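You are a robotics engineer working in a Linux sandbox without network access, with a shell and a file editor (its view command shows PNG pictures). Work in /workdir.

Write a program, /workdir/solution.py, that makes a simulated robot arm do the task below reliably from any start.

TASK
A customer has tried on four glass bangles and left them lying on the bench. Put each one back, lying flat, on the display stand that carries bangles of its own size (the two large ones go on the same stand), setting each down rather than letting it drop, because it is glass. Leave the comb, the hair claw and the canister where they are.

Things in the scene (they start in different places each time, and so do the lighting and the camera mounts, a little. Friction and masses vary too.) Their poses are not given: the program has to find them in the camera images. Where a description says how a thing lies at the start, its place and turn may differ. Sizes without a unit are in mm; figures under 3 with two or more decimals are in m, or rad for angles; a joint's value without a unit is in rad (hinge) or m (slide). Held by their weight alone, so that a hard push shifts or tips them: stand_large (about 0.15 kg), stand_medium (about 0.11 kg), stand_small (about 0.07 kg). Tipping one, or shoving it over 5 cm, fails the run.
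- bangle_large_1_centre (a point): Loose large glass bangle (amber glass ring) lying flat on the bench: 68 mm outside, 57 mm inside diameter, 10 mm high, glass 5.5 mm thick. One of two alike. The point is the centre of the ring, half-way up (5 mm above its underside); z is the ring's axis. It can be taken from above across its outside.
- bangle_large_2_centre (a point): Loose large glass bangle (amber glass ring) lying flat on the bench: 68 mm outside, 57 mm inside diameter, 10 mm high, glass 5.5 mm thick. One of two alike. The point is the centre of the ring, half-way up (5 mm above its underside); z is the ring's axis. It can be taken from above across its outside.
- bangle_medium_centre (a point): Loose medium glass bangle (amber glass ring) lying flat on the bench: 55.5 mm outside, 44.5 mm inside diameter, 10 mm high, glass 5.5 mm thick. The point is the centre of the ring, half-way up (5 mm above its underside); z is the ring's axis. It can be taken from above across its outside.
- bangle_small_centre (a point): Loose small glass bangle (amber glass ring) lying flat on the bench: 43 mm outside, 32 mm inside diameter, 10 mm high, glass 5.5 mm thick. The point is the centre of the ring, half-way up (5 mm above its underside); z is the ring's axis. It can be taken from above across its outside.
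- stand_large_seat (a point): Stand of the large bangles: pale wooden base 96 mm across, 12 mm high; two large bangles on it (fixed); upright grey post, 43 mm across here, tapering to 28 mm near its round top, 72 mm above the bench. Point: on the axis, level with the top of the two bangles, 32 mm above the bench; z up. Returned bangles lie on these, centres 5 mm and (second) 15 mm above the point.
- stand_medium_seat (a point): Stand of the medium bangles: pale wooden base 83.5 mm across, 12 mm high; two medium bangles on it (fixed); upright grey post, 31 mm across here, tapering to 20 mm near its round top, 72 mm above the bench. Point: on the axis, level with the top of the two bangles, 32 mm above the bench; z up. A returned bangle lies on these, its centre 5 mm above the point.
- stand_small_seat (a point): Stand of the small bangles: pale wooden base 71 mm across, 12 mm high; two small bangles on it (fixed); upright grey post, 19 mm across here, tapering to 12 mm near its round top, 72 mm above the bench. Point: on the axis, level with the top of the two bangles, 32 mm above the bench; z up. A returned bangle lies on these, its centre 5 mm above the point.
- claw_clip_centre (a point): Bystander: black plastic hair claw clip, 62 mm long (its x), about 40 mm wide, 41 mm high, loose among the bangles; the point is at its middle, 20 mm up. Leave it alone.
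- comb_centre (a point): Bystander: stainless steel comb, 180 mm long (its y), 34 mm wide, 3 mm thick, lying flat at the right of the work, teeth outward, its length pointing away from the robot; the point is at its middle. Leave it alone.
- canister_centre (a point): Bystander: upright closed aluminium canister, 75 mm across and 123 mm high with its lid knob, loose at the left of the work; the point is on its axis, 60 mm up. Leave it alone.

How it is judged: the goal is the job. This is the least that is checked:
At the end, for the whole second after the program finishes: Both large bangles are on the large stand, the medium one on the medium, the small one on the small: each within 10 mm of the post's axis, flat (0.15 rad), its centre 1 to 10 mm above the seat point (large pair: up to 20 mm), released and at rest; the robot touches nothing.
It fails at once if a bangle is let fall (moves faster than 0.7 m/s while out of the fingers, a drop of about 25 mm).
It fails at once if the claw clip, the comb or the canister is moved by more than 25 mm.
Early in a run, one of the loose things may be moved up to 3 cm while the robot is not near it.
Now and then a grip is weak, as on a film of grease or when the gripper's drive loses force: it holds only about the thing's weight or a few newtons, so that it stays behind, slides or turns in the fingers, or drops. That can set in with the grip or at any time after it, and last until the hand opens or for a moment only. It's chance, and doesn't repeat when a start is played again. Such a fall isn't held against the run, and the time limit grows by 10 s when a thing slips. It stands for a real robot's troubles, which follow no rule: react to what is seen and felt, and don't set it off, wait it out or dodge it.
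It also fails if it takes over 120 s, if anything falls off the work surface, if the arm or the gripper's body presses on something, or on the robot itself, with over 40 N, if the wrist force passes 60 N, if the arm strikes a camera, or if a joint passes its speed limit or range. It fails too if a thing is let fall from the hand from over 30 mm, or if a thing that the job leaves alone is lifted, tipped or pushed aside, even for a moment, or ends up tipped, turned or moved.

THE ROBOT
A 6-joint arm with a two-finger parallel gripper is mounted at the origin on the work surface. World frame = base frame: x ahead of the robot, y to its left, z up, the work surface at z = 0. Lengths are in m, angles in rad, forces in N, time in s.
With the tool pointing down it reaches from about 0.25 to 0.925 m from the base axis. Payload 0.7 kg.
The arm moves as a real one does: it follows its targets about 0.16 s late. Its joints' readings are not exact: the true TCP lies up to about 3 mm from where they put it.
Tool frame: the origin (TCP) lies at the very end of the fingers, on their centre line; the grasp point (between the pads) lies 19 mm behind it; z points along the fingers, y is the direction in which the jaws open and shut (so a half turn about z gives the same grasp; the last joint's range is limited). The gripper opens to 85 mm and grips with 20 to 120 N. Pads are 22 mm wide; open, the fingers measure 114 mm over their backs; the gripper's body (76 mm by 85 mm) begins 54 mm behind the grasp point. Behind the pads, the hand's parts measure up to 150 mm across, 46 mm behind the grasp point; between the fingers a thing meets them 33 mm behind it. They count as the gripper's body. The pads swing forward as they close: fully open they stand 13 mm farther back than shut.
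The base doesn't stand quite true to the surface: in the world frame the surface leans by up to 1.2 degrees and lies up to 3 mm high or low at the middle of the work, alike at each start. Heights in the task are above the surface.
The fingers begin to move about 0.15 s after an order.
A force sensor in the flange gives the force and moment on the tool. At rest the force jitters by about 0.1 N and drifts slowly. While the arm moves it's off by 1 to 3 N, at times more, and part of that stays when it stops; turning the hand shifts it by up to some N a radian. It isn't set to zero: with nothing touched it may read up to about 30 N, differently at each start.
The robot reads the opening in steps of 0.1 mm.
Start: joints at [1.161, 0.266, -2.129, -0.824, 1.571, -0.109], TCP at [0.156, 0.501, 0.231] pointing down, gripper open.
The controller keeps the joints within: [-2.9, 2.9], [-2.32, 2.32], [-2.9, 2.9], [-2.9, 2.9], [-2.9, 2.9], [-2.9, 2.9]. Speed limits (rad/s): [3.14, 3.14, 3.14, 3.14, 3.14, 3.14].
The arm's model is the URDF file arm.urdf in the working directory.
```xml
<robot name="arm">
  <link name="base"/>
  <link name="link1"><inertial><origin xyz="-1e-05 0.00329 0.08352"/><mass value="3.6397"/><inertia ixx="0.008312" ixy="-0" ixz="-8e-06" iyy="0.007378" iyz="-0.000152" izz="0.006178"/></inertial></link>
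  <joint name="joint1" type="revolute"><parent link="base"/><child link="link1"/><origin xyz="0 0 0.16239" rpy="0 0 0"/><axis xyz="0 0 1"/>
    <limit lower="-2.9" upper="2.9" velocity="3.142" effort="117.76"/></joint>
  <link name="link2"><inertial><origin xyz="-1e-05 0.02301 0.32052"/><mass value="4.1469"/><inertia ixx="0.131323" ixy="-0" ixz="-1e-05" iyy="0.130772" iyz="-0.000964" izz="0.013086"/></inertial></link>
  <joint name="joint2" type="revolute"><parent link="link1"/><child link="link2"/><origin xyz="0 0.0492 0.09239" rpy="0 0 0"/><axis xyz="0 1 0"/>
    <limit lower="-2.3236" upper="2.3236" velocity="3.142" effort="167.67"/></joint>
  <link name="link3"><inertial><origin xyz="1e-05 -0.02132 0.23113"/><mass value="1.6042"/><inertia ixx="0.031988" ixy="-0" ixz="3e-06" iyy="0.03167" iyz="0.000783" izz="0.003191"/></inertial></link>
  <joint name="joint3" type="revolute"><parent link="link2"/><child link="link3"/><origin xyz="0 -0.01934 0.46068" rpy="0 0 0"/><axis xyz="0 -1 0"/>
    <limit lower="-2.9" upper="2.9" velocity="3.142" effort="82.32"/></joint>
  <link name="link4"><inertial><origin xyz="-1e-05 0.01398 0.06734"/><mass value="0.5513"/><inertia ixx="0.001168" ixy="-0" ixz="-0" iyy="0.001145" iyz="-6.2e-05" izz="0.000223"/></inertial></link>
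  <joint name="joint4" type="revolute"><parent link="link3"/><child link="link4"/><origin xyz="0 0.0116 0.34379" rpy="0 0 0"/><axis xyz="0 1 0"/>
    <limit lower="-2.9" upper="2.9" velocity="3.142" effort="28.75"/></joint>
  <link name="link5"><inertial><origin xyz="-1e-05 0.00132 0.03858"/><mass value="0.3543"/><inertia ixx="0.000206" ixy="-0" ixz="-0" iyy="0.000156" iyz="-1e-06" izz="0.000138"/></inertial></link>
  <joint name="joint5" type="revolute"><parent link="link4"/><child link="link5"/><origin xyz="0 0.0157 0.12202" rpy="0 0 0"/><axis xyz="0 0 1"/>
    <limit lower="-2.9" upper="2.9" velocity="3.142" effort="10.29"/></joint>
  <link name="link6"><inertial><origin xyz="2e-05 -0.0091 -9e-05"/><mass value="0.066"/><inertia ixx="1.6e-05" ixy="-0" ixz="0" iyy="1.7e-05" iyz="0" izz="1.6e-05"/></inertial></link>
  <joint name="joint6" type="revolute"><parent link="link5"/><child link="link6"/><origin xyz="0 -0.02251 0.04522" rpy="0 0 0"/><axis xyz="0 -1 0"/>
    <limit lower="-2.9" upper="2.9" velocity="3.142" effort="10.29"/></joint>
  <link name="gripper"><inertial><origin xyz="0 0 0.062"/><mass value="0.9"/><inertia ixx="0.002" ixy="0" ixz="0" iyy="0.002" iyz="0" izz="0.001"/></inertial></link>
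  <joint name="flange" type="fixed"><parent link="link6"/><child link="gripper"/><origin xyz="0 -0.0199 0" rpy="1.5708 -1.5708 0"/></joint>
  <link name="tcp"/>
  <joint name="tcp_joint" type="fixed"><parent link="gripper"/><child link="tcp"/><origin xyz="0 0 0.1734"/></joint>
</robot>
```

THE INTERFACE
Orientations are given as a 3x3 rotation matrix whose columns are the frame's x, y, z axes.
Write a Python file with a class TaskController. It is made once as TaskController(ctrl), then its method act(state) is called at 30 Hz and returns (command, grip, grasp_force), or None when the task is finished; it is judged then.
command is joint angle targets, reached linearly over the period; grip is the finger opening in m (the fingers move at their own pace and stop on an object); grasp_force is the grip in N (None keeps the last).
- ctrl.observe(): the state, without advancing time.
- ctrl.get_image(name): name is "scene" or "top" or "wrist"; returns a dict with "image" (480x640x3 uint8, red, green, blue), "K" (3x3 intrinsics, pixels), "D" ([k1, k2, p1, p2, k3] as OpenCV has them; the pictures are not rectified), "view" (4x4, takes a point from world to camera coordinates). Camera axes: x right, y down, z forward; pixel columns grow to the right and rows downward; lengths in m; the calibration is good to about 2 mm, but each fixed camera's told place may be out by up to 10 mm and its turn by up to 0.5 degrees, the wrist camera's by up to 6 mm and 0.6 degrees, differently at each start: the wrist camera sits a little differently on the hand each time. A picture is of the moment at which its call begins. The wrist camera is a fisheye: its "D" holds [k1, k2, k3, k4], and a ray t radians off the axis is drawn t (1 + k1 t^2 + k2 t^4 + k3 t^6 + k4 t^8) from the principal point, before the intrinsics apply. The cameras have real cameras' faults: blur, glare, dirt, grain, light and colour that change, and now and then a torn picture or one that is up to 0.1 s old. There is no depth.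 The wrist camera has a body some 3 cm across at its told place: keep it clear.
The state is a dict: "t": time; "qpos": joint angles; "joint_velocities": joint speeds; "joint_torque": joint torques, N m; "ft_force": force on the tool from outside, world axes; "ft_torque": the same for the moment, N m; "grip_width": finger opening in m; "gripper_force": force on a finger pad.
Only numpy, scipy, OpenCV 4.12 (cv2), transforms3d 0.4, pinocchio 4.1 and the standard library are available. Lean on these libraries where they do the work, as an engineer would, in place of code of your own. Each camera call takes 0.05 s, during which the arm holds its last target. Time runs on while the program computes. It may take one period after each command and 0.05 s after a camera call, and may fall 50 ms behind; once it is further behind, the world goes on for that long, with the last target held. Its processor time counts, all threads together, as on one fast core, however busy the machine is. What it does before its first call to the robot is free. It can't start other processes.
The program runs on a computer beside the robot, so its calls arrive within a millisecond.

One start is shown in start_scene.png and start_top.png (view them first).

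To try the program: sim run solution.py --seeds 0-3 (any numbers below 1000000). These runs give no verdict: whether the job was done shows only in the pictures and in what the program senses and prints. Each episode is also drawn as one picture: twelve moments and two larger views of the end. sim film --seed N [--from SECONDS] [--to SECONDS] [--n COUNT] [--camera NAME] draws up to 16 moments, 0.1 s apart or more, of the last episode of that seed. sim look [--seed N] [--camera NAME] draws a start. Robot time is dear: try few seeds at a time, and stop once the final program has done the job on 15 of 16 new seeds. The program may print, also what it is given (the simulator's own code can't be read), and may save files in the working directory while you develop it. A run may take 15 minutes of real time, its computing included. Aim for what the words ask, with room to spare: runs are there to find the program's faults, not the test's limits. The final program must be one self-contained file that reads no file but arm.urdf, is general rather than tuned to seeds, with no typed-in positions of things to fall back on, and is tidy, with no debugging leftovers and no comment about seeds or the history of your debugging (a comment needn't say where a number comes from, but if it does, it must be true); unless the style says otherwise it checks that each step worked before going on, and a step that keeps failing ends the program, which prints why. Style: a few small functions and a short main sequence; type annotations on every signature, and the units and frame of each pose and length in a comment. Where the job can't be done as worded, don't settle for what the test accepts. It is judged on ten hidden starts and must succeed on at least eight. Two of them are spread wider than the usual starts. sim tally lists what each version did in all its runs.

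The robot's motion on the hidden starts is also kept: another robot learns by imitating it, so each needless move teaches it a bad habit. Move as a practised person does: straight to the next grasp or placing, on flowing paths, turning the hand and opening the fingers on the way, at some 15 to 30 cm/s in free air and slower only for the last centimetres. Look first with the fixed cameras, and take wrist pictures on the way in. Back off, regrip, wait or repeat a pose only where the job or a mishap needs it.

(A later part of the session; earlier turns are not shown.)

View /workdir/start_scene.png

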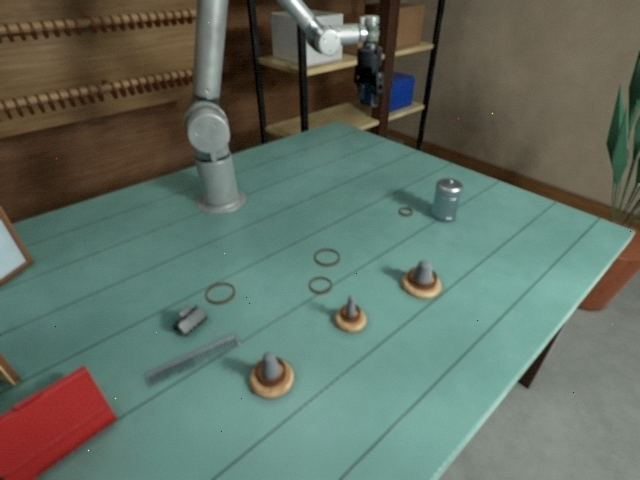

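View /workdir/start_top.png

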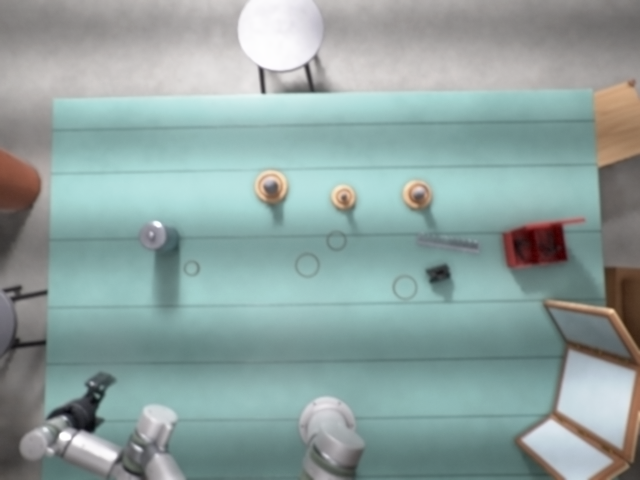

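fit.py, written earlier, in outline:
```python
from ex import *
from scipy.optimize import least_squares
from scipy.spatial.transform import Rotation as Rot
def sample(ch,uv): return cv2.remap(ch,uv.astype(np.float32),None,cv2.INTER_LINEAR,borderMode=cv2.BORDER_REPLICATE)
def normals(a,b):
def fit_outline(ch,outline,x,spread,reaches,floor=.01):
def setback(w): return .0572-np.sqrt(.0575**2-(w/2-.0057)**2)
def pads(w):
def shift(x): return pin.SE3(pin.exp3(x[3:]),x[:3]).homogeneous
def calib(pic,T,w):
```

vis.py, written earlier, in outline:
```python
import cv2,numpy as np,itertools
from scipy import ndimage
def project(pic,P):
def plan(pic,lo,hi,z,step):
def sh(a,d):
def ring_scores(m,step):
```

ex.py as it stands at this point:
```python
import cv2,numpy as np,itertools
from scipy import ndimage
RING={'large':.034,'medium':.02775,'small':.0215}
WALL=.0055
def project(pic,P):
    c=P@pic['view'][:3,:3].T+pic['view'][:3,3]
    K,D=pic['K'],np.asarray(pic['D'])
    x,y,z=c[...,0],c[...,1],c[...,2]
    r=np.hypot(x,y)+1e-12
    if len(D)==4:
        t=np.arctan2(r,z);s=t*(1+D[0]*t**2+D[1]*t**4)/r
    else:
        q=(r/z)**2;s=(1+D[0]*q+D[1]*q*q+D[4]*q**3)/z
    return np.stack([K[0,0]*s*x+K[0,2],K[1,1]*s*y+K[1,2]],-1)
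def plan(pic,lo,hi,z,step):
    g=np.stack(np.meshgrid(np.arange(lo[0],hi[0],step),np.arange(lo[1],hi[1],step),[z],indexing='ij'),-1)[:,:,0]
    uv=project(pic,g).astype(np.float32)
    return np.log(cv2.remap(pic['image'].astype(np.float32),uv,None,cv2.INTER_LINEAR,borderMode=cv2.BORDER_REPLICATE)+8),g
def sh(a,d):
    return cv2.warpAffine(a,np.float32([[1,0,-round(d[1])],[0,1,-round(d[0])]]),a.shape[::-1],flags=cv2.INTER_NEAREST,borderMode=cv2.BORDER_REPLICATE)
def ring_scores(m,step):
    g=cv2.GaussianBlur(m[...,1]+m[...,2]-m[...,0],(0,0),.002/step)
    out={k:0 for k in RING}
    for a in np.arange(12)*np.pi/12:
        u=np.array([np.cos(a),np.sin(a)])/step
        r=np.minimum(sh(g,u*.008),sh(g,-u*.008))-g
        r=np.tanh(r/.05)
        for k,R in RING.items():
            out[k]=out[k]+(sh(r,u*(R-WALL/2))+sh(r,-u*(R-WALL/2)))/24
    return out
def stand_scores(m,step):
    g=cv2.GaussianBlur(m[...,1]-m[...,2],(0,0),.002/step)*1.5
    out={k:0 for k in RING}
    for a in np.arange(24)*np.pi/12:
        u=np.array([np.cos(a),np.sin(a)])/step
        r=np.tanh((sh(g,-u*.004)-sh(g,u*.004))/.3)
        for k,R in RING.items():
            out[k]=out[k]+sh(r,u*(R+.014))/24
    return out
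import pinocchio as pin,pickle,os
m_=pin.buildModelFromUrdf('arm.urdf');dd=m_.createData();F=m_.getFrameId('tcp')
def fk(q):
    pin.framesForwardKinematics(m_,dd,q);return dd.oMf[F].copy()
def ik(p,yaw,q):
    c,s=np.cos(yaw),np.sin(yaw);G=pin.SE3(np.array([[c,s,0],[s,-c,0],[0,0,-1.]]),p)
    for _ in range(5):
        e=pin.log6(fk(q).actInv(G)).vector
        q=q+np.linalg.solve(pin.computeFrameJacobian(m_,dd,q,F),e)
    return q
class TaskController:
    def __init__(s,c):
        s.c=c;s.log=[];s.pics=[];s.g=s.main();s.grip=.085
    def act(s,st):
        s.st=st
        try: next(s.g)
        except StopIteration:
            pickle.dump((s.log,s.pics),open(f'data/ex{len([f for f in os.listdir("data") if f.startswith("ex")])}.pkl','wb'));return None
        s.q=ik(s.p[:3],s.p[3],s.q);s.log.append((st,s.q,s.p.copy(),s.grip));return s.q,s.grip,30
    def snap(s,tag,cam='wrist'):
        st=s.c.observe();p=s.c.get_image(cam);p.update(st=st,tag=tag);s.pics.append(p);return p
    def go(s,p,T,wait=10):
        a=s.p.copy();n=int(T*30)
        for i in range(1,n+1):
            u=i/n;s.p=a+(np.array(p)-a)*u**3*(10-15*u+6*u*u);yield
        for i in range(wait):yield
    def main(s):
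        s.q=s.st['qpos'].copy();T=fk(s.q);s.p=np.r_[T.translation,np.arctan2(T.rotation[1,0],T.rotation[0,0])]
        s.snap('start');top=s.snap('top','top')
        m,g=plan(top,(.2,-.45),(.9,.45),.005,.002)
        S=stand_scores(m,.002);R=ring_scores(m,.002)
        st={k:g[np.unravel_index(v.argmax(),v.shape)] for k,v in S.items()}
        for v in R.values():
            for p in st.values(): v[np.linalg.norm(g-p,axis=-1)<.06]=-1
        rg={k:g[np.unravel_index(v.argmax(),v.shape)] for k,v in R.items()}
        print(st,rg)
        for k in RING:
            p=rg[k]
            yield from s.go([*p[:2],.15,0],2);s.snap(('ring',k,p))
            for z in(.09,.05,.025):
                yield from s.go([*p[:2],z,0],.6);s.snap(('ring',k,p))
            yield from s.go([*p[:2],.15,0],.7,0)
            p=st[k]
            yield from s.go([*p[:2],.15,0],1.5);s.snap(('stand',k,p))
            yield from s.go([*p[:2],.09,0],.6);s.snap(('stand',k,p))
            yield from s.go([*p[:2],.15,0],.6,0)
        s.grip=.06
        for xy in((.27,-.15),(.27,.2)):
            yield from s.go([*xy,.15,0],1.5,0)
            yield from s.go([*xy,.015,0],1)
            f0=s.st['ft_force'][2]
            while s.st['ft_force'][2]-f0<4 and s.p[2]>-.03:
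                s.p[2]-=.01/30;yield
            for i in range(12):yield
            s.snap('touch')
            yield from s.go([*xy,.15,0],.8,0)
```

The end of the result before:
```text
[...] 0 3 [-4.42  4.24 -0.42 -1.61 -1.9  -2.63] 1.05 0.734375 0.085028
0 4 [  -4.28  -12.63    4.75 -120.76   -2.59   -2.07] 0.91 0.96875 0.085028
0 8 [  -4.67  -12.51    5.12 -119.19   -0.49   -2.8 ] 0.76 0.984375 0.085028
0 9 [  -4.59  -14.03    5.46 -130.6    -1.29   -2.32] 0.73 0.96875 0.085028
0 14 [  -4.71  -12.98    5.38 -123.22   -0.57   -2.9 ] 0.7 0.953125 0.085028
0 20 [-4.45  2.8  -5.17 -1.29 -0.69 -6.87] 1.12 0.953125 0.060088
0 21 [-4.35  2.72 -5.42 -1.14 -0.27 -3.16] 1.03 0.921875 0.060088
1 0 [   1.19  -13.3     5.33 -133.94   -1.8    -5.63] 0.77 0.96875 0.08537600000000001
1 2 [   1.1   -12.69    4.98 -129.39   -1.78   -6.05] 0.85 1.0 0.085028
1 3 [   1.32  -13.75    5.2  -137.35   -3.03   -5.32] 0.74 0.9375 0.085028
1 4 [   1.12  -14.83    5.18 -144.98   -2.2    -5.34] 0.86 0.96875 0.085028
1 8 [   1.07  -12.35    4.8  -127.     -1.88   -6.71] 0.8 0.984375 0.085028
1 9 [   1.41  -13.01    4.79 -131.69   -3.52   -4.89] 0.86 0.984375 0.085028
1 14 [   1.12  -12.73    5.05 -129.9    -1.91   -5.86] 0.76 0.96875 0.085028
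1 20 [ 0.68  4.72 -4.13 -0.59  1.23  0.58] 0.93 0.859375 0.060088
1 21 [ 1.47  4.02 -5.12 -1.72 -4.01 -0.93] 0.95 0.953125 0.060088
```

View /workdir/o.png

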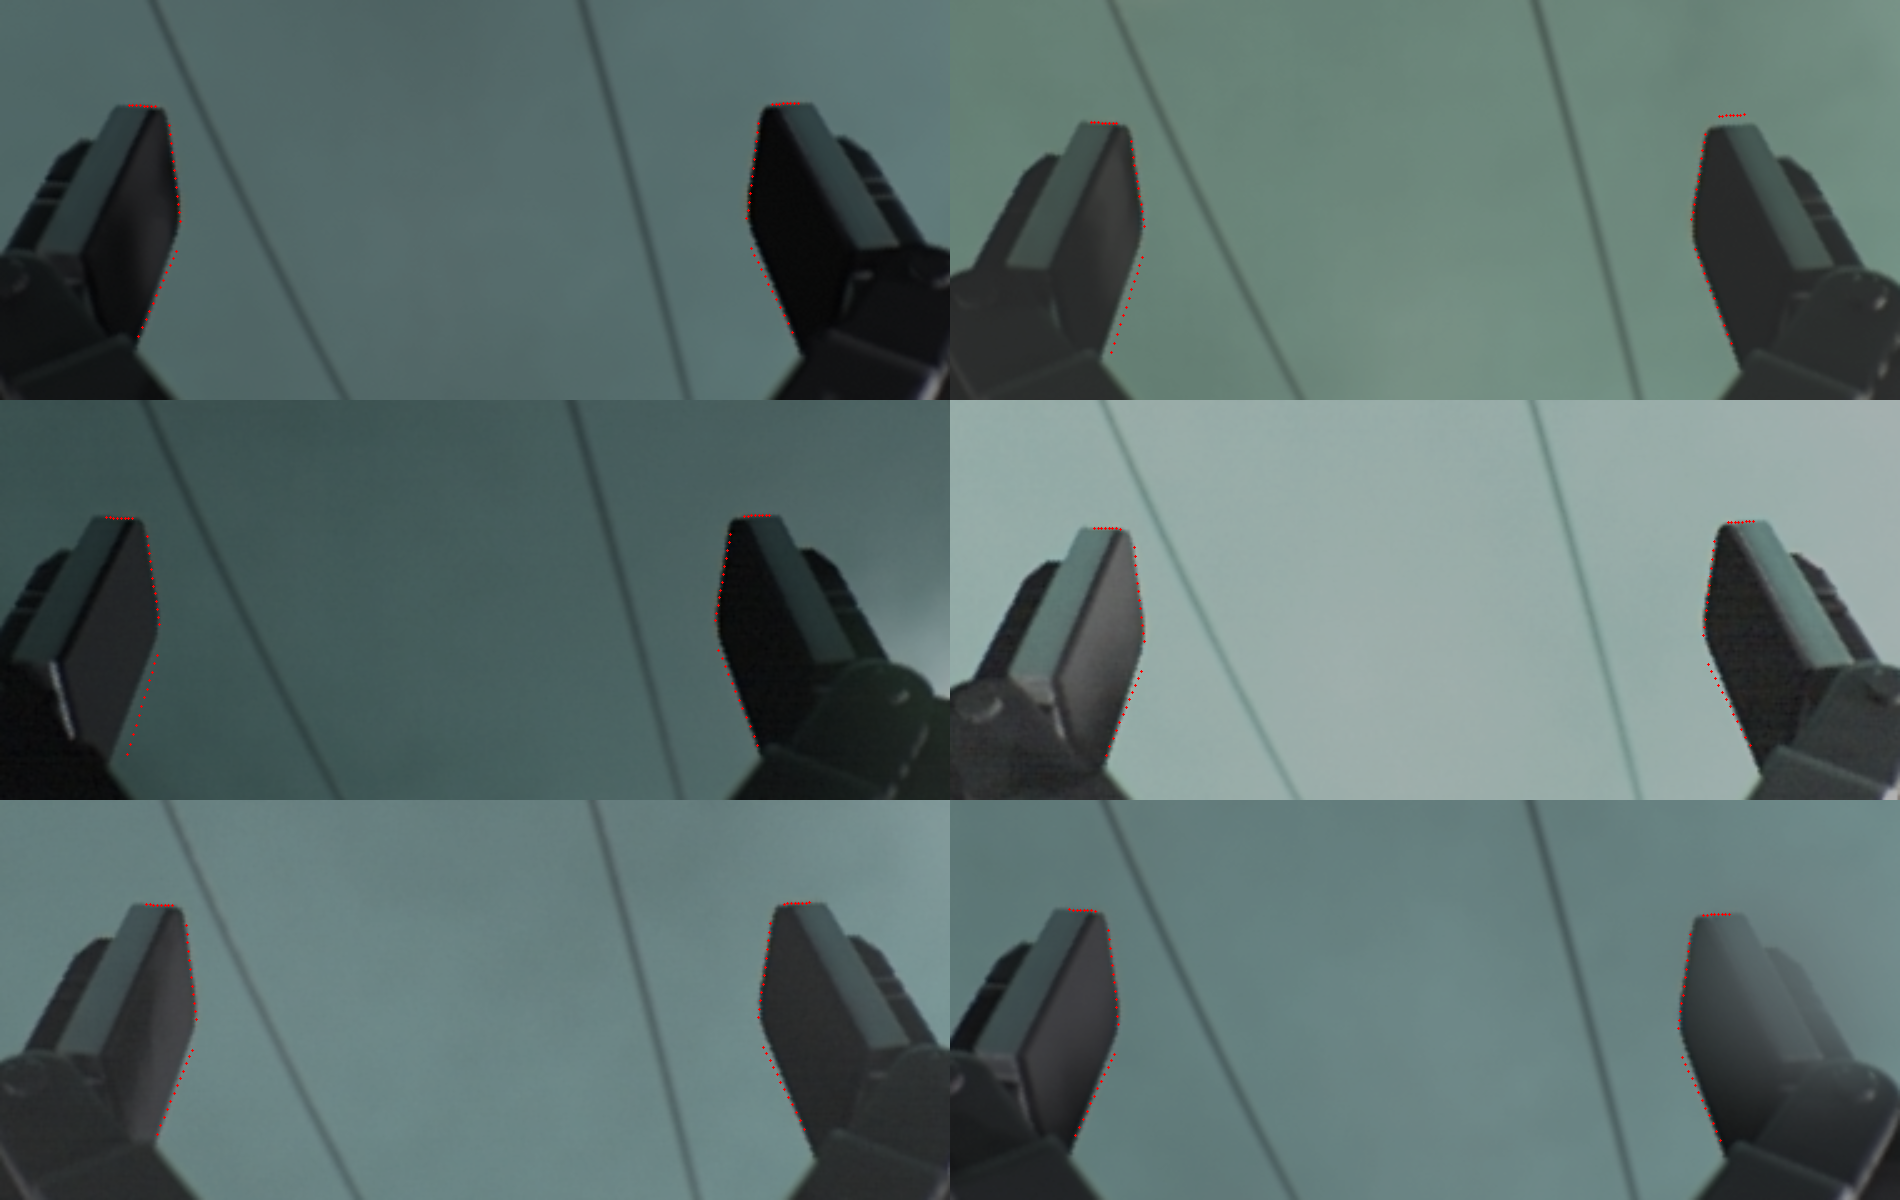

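```bash
cd /workdir; python3 - <<'E'
s=open('ex.py').read()
s=s.replace("def ik(p,yaw,q):","def ik(p,yaw,q,tilt=(0,0)):").replace("[0,0,-1.]]),p)","[0,0,-1.]])@pin.exp3(np.r_[tilt,0.]),p)").replace("s.p[3],s.q)","s.p[3],s.q,s.p[4:])")
s=s.replace("T.rotation[0,0])]","T.rotation[0,0]),0,0]").replace("np.array(p)-a","np.r_[p,0,0][:6]-a").replace('data/ex{','data/he{').replace('startswith("ex")','startswith("he")')
i=s.index("        for k in RING:\n            p=rg[k]")
s=s[:i]+'''        p=rg['large']
        yield from s.go([*p[:2],.12,0],2.2);w=s.snap(('ring','large',p))
        m,g=plan(w,p-.08,p+.08,.005,.001);v=ring_scores(m,.001)['large'];p=g[np.unravel_index(v.argmax(),v.shape)]
        for z,yaw,a,b in((.08,-1.2,0,0),(.08,0,0,0),(.08,1,0,0),(.08,2,0,0),(.09,1,.3,0),(.09,0,-.3,0),(.09,0,0,.3),(.09,0,0,-.3),(.05,0,0,0),(.025,0,0,0)):
            yield from s.go([*p[:2],z,yaw,a,b],1.1,12);s.snap(('ring','large',p))
        s.grip=0.002
        yield from s.go([*p[:2],.02,0],.5,25)
        yield from s.go([*p[:2],.010,0],.4,10)
        f0=s.st['ft_force'][2]
        while s.st['ft_force'][2]-f0<2.5 and s.p[2]>-.02:
            s.p[2]-=.006/30;yield
        print('touch',fk(s.st['qpos']).translation,s.st['grip_width']);s.snap('touch')
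        yield from s.go([*p[:2],.12,0],.8,0)
        s.grip=.085
        p=st['large']
        yield from s.go([*p[:2],.12,0],1.5);s.snap(('stand','large',p))
        for z,yaw in((.1,1.5),(.09,0)):
            yield from s.go([*p[:2],z,yaw],1.2,12);s.snap(('stand','large',p))
'''
open('he.py','w').write(s)
E
sim run he.py --seeds 0-2
```

```text
seed 0: ran (29.38 s)
  peaks (forces smoothed over 0.04 s; joint_speed as a share of its limit): {'wrist_N': 16.75, 'joint_speed': 0.69}
  printed:
    {'large': array([0.626, 0.232, 0.005]), 'medium': array([ 0.692, -0.172,  0.005]), 'small': array([ 0.706, -0.002,  0.005])} {'large': array([0.514, 0.032, 0.005]), 'medium': array([ 0.572, -0.222,  0.005]), 'small': array([ 0.54 , -0.13 ,  0.005])}
    touch [5.03041773e-01 2.99903913e-02 1.25401578e-04] 0.001972
seed 1: ran (29.62 s, 0.1 s of it while the program computed)
  peaks (forces smoothed over 0.04 s; joint_speed as a share of its limit): {'wrist_N': 15.47, 'joint_speed': 0.69}
  printed:
    {'large': array([0.674, 0.036, 0.005]), 'medium': array([ 0.58 , -0.156,  0.005]), 'small': array([0.506, 0.244, 0.005])} {'large': array([0.53 , 0.092, 0.005]), 'medium': array([0.358, 0.306, 0.005]), 'small': array([ 0.49 , -0.036,  0.005])}
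    touch [ 0.53202755  0.08402099 -0.00066898] 0.001972
seed 2: ran (29.55 s, 0.07 s of it while the program computed)
  peaks (forces smoothed over 0.04 s; joint_speed as a share of its limit): {'wrist_N': 15.56, 'joint_speed': 0.69}
  printed:
    {'large': array([0.644, 0.202, 0.005]), 'medium': array([ 0.538, -0.242,  0.005]), 'small': array([0.646, 0.082, 0.005])} {'large': array([0.52 , 0.156, 0.005]), 'medium': array([0.48 , 0.008, 0.005]), 'small': array([0.416, 0.26 , 0.005])}
    touch [ 5.05033741e-01  1.52036040e-01 -4.67371910e-04] 0.001972
seed 0 drawn, picture: /workdir/pics/film_17_0.png
seed 1 drawn, picture: /workdir/pics/film_17_1.png
seed 2 drawn, picture: /workdir/pics/film_17_2.png
3 run
```

```bash
cd /workdir; cat > p5.py <<'E'
from fit import *
np.set_printoptions(precision=2,suppress=True,linewidth=200)
A=np.linspace(0,2*np.pi,96,endpoint=False);U=np.c_[np.cos(A),np.sin(A),0*A];Tn=np.c_[-np.sin(A),np.cos(A),0*A]*1e-4
def rim(p,c,R,h,inner,ref):
    eye=np.linalg.inv(p['view'])[:3,3]
    near=np.sign(U@(eye-ref)-R)*(1 if inner else -1)
    P=c+U*R+np.outer(near,[0,0,h/2])
    return project(p,P),project(p,P+Tn*(1 if inner else -1))
def chan(p):
    m=np.log(p['image'].astype(np.float32)+8)
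    return cv2.GaussianBlur(m[...,1]+m[...,2]-m[...,0],(0,0),1)
ims=[];out=[]
for e in range(3):
    log,pics=pickle.load(open(f'data/he{e}.pkl','rb'))
    tz=[fk(p['st']['qpos']).translation for p in pics if p['tag']=='touch'][0]
    rs=[p for p in pics if p['tag'][0]=='ring'];E=[]
    for p in rs:
        m,g=plan(p,tz-.06,tz+.06,.005,.001);v=ring_scores(m,.001)['large'];c=g[np.unravel_index(v.argmax(),v.shape)]
        def o(x):
            a=rim(p,x[:3],.033,.008,0,c);b=rim(p,x[:3],x[3],.008,1,c);return np.vstack([a[0],b[0]]),np.vstack([a[1],b[1]])
        x,r,ok,ed=fit_outline(chan(p),o,np.r_[c,.031],np.array([.01,.01,.01,.003]),(6,3,3))
        E.append((ed,normals(*o(x)),ok,c))
    def res(x):
        R=[]
        for p,(ed,n,ok,c) in zip(rs,E):
            q=dict(p,view=shift(x[:6])@p['view'])
            P=np.vstack([rim(q,x[6:9],x[9],x[10],0,c)[0],rim(q,x[6:9],x[11],x[12],1,c)[0]])
            R.append(((P-ed)*n).sum(1)*ok)
        return np.concatenate(R)
    s=least_squares(res,np.r_[np.zeros(6),c,.033,.008,.031,.008],loss='soft_l1',x_scale=.001)
    print(e,s.x*1e3,s.fun.std(),'touch',tz*1e3,'pads',calib(pics[0],fk(pics[0]['st']['qpos']).homogeneous,.0854)[0]*1e3)
    print(np.array([[r[:96].mean(),r[96:].mean(),r.std()] for r in s.fun.reshape(len(rs),-1)]).T)
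    out.append(s.x)
    p=rs[-1];q=dict(p,view=shift(s.x[:6])@p['view'])
    im=cv2.resize((255*(p['image'][170:400,205:435,::-1]/255)**.7).astype(np.uint8),None,fx=2.8,fy=2.8,interpolation=cv2.INTER_CUBIC)
    for R,z,col in((.034,.005,(0,0,255)),(.034,-.005,(255,0,0)),(.0285,.005,(0,255,255)),(.0285,-.005,(255,255,0))):
        for u in project(q,np.r_[s.x[6:8],tz[2]+.005]+U*R+[0,0,z]):cv2.circle(im,(int((u[0]-204.5)*2.8),int((u[1]-169.5)*2.8)),1,col,-1)
    ims.append(im)
cv2.imwrite('o.png',np.hstack(ims));np.save('he.npy',out)
E
python3 p5.py
```

View /workdir/o.png

```text
0 [  2.77   2.87   1.59  -5.44  -9.58  -0.68 507.13  30.11   5.83  33.87   3.18  31.06   3.19] 0.8477173226798902 touch [503.04  29.99   0.13] pads [   1.14  -13.76    5.59 -137.34   -1.46   -5.86]
[[-0.08  0.15 -0.07 -0.01  0.23 -0.1  -0.1   0.22 -0.47 -0.11 -0.2 ]
 [ 0.24 -0.16  0.01 -0.1  -0.24  0.16 -0.05  0.71 -0.3  -0.16 -0.29]
 [ 0.93  0.76  0.8   0.75  0.77  0.87  0.81  0.59  0.9   0.86  0.94]]
1 [ -4.31   2.57   2.66  -3.44  -2.62  -0.03 535.2   78.69   5.05  34.09   2.39  30.95   2.15] 0.6909770119533898 touch [532.03  84.02  -0.67] pads [  -4.79  -14.36    6.06 -133.65   -0.12   -2.95]
[[ 0.03  0.15 -0.01  0.05 -0.04 -0.13 -0.04  0.3  -0.51 -0.03 -0.24]
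 [ 0.25  0.32  0.02 -0.    0.   -0.1  -0.03  0.68 -0.41 -0.11 -0.17]
 [ 0.51  0.79  0.55  0.59  0.73  0.61  0.62  0.4   0.87  0.62  0.73]]
2 [  0.12   3.66   4.38  -3.66   2.29   8.15 509.82 153.09   5.38  33.94   2.73  30.84   2.99] 0.7804793083710945 touch [505.03 152.04  -0.47] pads [-0.01  5.38  2.03 -0.08 -0.3  -8.69]
[[-0.11  0.17 -0.04  0.05 -0.02 -0.14 -0.07  0.24 -0.5  -0.02 -0.08]
 [ 0.23 -0.09  0.06  0.01  0.13 -0.13 -0.05  0.71 -0.54 -0.11 -0.14]
 [ 0.74  0.71  0.74  0.66  0.72  0.74  0.7   0.56  0.99  0.76  0.84]]
```

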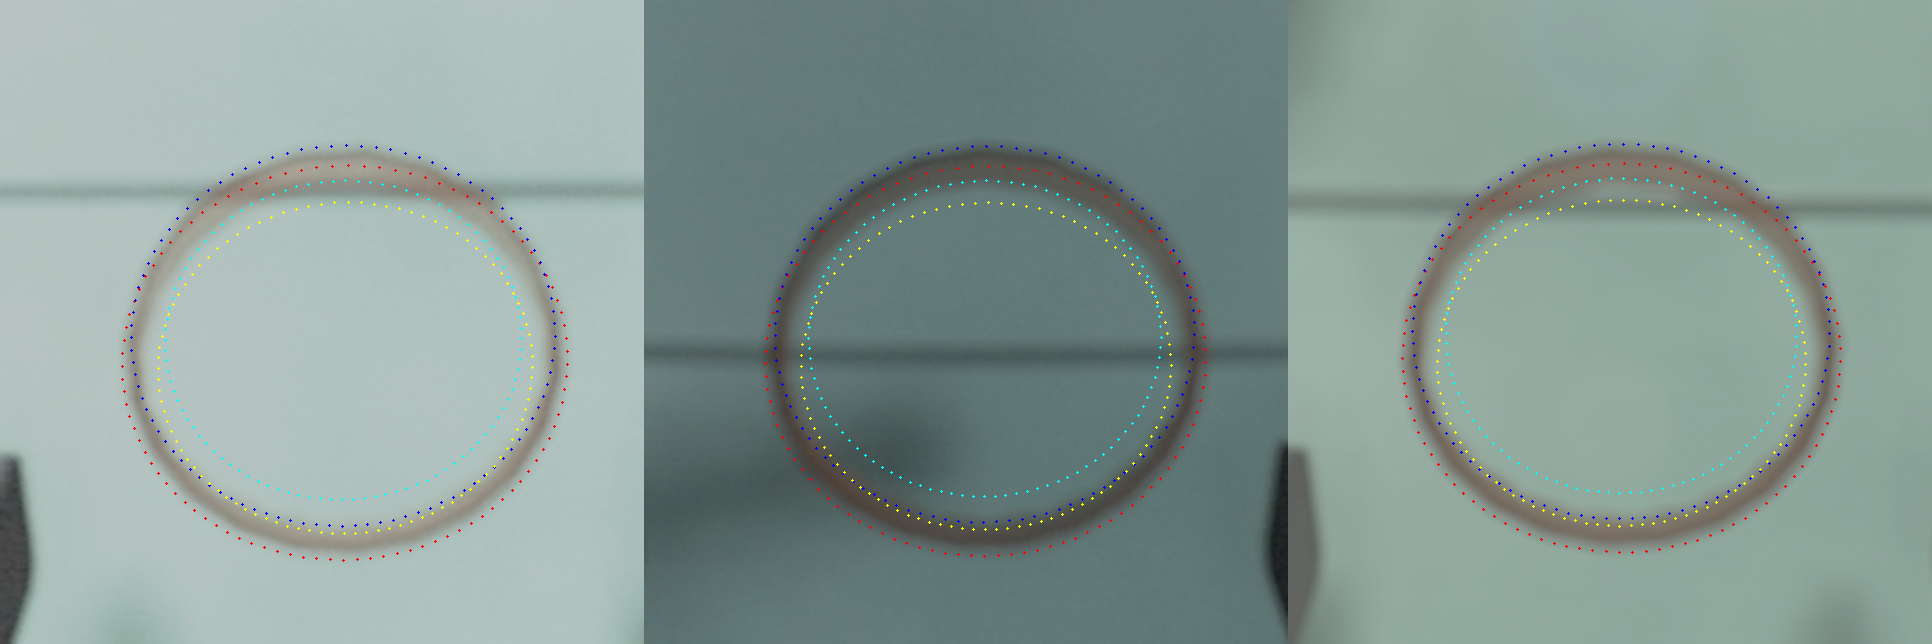

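```bash
cd /workdir; cat > p6.py <<'E'
from fit import *
import fit
np.set_printoptions(precision=2,suppress=True,linewidth=200)
H=np.load('he.npy')
def pads(w,g):
    z=-setback(w);A=[];B=[]
    for s in(1,-1):
        y=s*w/2
        for p,q,n in(((g[0],y+s*.0058,z),(g[0],y+s*.0018,z),8),((.007,y+s*g[1],z),(-.007,y+s*g[1],z),12),((-.011,y+s*g[2],z-.004),(-.011,y+s*g[2],z-.024),12)):
            P=np.linspace(p,q,n);A.append(P);B.append(P-s*(P[1]-P[0]))
    return np.vstack(A),np.vstack(B)
A=np.linspace(0,2*np.pi,96,endpoint=False);U=np.c_[np.cos(A),np.sin(A),0*A];Tn=np.c_[-np.sin(A),np.cos(A),0*A]*1e-4
def rim(p,c,R,h,ref):
    eye=np.linalg.inv(p['view'])[:3,3]
    near=-np.sign(U@(eye-ref)-R)
    P=c+U*R+np.outer(near,[0,0,h/2])
    return project(p,P),project(p,P-Tn)
ims=[]
for e in range(3):
    log,pics=pickle.load(open(f'data/he{e}.pkl','rb'))
    for p in pics[:1]+pics[2:5]:
        ch=cv2.GaussianBlur(p["image"][...,1].astype(np.float32),(0,0),1);ch/=ch.mean()
        q=dict(p,view=shift(H[e,:6])@p['view']@fk(p['st']['qpos']).homogeneous)
        o=lambda g:[project(q,P) for P in pads(p['st']['grip_width'],g)]
        g,r,ok,_=fit_outline(ch,o,np.array([.011,0,0]),np.ones(3)*.01,(5,3,2))
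        print(e,g*1e3,np.array([r[a:b].mean() for a,b in((0,8),(8,20),(20,32),(32,40),(40,52),(52,64))]),r.std())
    ss=[dict(p,view=shift(H[e,:6])@p['view']) for p in pics if p['tag'][0]=='stand'];E=[]
    for p in ss:
        c0=p['tag'][2]
        m,g=plan(p,c0-.08,c0+.08,.008,.001);v=stand_scores(m,.001)['large'];c=g[np.unravel_index(v.argmax(),v.shape)]
        m=p['image'].astype(np.float32);ch=cv2.GaussianBlur(m[...,2]-m[...,0],(0,0),1)/m.mean()
        o=lambda x:rim(p,x[:3],.048,x[3],c)
        x,r,ok,ed=fit_outline(ch,o,np.r_[c,.006],np.array([.01,.01,.01,.01]),(6,3,3));print('  stand',x*1e3,r[ok].std(),ok.mean())
        E.append((ed,normals(*o(x)),ok,c))
    res=lambda x:np.concatenate([((rim(p,x[:3],x[3],x[4],c)[0]-ed)*n).sum(1)*ok for p,(ed,n,ok,c) in zip(ss,E)])
    s=least_squares(res,np.r_[c,.048,.006],loss='soft_l1',x_scale=.001);print('  joint',s.x*1e3,s.fun.std())
    im=cv2.resize(p['image'][120:350,215:445,::-1],None,fx=2.8,fy=2.8,interpolation=cv2.INTER_CUBIC)
    for u in ed:cv2.circle(im,(int((u[0]-214.5)*2.8),int((u[1]-119.5)*2.8)),1,(0,0,255),-1)
    ims.append(im)
cv2.imwrite('o.png',np.hstack(ims))
E
python3 p6.py
```

View /workdir/o.png

```text
0 [8.   0.89 0.57] [-0.31 -0.13 -0.01  0.23  0.14  0.02] 0.24306399556882746
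0 [11.    0.92  0.57] [-0.25 -0.31 -0.13 -0.94  0.28  0.15] 0.7945755497906786
0 [10.68  1.05  0.73] [ 2.49 -0.22 -0.07 -0.06  0.23  0.08] 1.058880404138443
0 [7.86 1.01 0.7 ] [-0.37 -0.31 -0.22  0.32  0.27  0.21] 0.3310051891702296
  stand [620.27 231.88   2.91   6.96] 0.47622801978495716 1.0
  stand [618.92 234.15   6.92  -0.33] 0.5593437896737704 0.9895833333333334
  stand [620.3  231.91   3.19   5.75] 0.8750644816242412 1.0
  joint [618.61 231.84  -0.88  48.94   5.13] 0.7244644235787986
1 [8.46 0.94 0.79] [-0.37  0.05  0.2   0.21 -0.05 -0.19] 0.27446113717614273
1 [8.51 1.01 0.77] [-0.22 -0.06  0.16  0.11  2.14 -0.16] 0.9362122504528212
1 [8.44 1.06 0.86] [-0.22  0.02  0.29  0.2  -0.02 -0.19] 0.32390349956789083
1 [8.47 1.08 0.95] [-0.14 -0.05  0.03  0.16  0.06 -0.08] 0.6424095721181339
  stand [683.37  19.37   1.48   4.73] 0.3073190774844544 1.0
  stand [682.48  20.     0.81   4.82] 0.824571561321736 0.96875
  stand [683.29  19.33   0.9    6.01] 0.4035187805388679 1.0
  joint [682.54  19.18  -1.03  48.46   4.94] 0.5618791017747807
2 [11.    0.8   0.49] [ 1.88  0.15  0.24  1.88 -0.14 -0.21] 1.0881902562840693
2 [8.09 0.83 0.49] [-0.2   0.16  0.25  0.14 -0.16 -0.42] 0.39584189047578605
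2 [11.    0.95  0.61] [ 2.5   0.03  0.09  1.87 -0.03 -0.07] 1.1316269798687664
2 [11.    0.88  0.54] [ 2.5   0.1   0.31  1.87 -0.1  -0.28] 1.1456827217683763
  stand [637.42 199.14  -1.11   8.36] 0.43902642618952126 1.0
  stand [637.16 200.7    4.43  -0.26] 0.3016538226852781 1.0
  stand [637.58 199.12  -0.2    6.82] 0.7763222958665619 0.9895833333333334
  joint [636.93 199.1   -1.46  48.45   5.45] 0.6113465183539557
```

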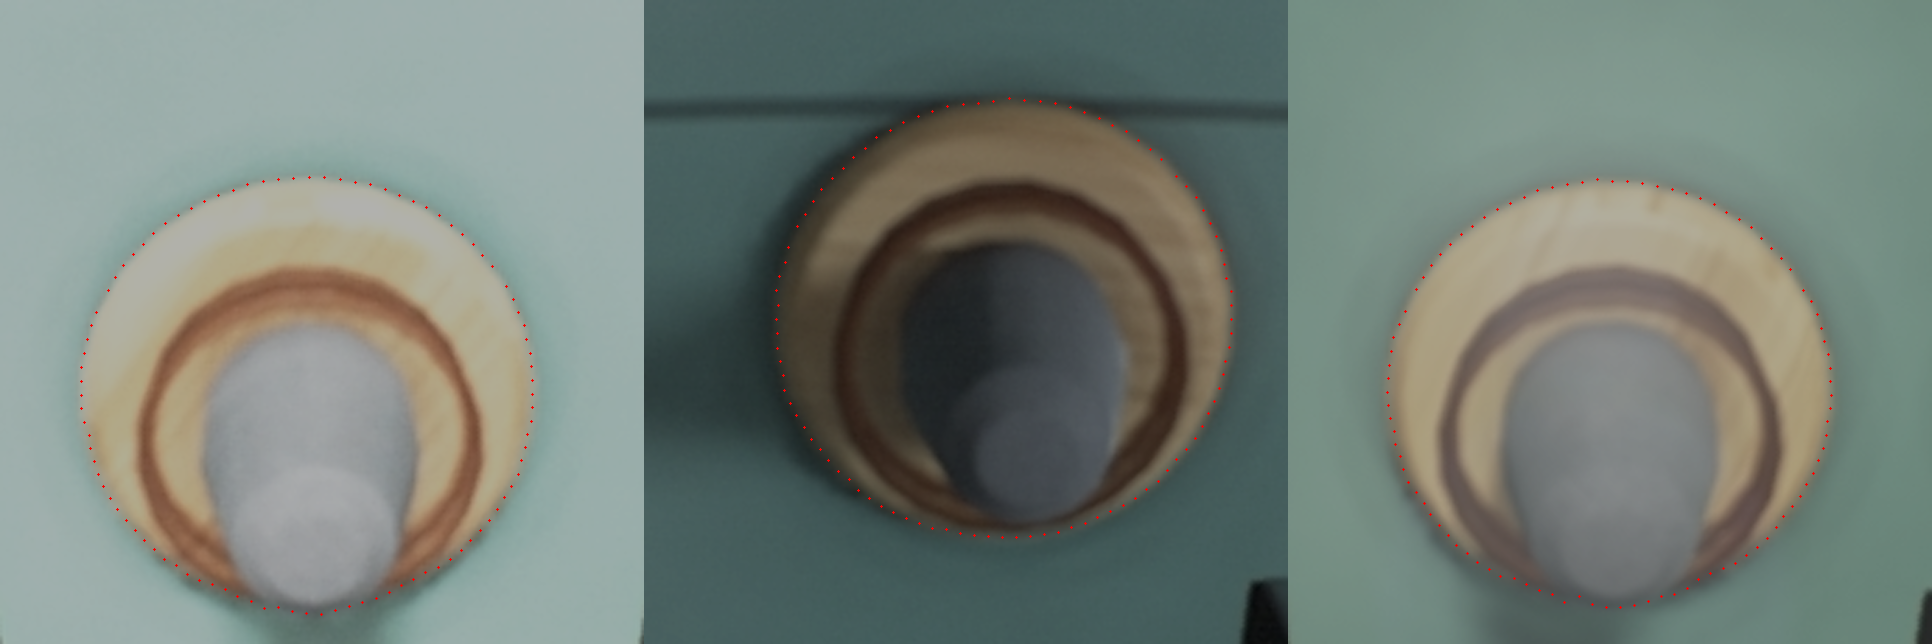

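```bash
cd /workdir; cat > p7.py <<'E'
import pickle
from vis import *
D=[pickle.load(open(f'data/start{i}.pkl','rb')) for i in range(12)]
def clutter(m,step):
    small=cv2.resize(m,None,fx=step/.01,fy=step/.01,interpolation=cv2.INTER_AREA)
    bg=ndimage.median_filter(small,size=(15,15,1),mode='mirror')
    d=cv2.GaussianBlur(m-cv2.resize(bg,m.shape[1::-1]),(0,0),.002/step)
    return (d[...,0]-d[...,1]>.11)|(d[...,1]<-.8)
ims=[]
for d in D:
    m,g=plan(d['top'],(.3,-.55),(.8,.6),.005,.002)
    im=np.clip(np.exp(m[...,::-1])-8,0,255).astype(np.uint8);k=clutter(m,.002);im[k]=im[k]//2+np.uint8([127,0,127])
    m,g=plan(d['top'],(.3,-.55),(.8,.6),.11,.002)
    f=cv2.GaussianBlur(m[...,0],(0,0),1);sc=0
    for a in np.arange(24)*np.pi/12:
        u=np.array([np.cos(a),np.sin(a)])/.002
        sc=sc+sh(np.tanh((sh(f,-u*.004)-sh(f,u*.004))/.2),u*.0375)/24
    s=''
    for j in range(4):
        p=np.unravel_index(sc.argmax(),sc.shape);s+=f' | {g[p][:2].round(3)} {sc[p]:.2f}';cv2.circle(sc,(int(p[1]),int(p[0])),25,-1,-1)
    print(s)
    ims.append(im)
W=[]
for f,ks in(('ex0',(3,9,15)),('ex1',(3,9,15)),('he2',(2,3,4))):
    log,pics=pickle.load(open(f'data/{f}.pkl','rb'))
    for k in ks:
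        c=pics[k]['tag'][2];m,g=plan(pics[k],c-.14,c+.14,.005,.0015);im=np.clip(np.exp(m[...,::-1])-8,0,255).astype(np.uint8);k=clutter(m,.0015);im[k]=im[k]//2+np.uint8([127,0,127]);W.append(im[:186,:186])
A=np.vstack([np.hstack(ims[i*3:i*3+3]) for i in range(4)]);W=np.hstack(W)
cv2.imwrite('o.png',np.vstack([A,np.pad(W,((0,0),(0,A.shape[1]-W.shape[1]),(0,0)))]))
E
python3 p7.py
```

View /workdir/o.png

```text
 | [ 0.634 -0.198] 0.90 | [0.504 0.426] 0.77 | [0.622 0.214] 0.65 | [ 0.684 -0.056] 0.39
 | [ 0.536 -0.224] 0.87 | [0.572 0.492] 0.68 | [0.64  0.078] 0.58 | [0.624 0.186] 0.42
 | [0.51  0.438] 0.91 | [ 0.57  -0.144] 0.85 | [0.502 0.222] 0.48 | [0.648 0.032] 0.43
 | [ 0.676 -0.156] 0.84 | [0.53  0.436] 0.83 | [0.694 0.   ] 0.45 | [0.494 0.334] 0.37
 | [0.506 0.46 ] 0.89 | [ 0.588 -0.096] 0.83 | [ 0.572 -0.496] 0.46 | [0.658 0.212] 0.46
 | [0.65 0.14] 0.87 | [0.502 0.43 ] 0.85 | [ 0.654 -0.22 ] 0.54 | [ 0.666 -0.01 ] 0.42
 | [0.59 0.42] 0.95 | [0.628 0.004] 0.86 | [ 0.63  -0.244] 0.39 | [0.554 0.134] 0.35
 | [ 0.528 -0.292] 0.84 | [0.544 0.47 ] 0.81 | [0.662 0.006] 0.40 | [0.58  0.228] 0.39
 | [0.54  0.438] 0.79 | [0.57  0.286] 0.65 | [ 0.644 -0.1  ] 0.38 | [0.632 0.004] 0.36
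 | [0.57  0.422] 0.82 | [ 0.516 -0.334] 0.77 | [0.544 0.096] 0.61 | [ 0.482 -0.55 ] 0.50
 | [0.478 0.42 ] 0.73 | [0.65 0.07] 0.51 | [ 0.538 -0.3  ] 0.27 | [ 0.418 -0.198] 0.25
 | [0.446 0.444] 0.88 | [ 0.58  -0.038] 0.83 | [ 0.678 -0.146] 0.47 | [ 0.568 -0.506] 0.39
```

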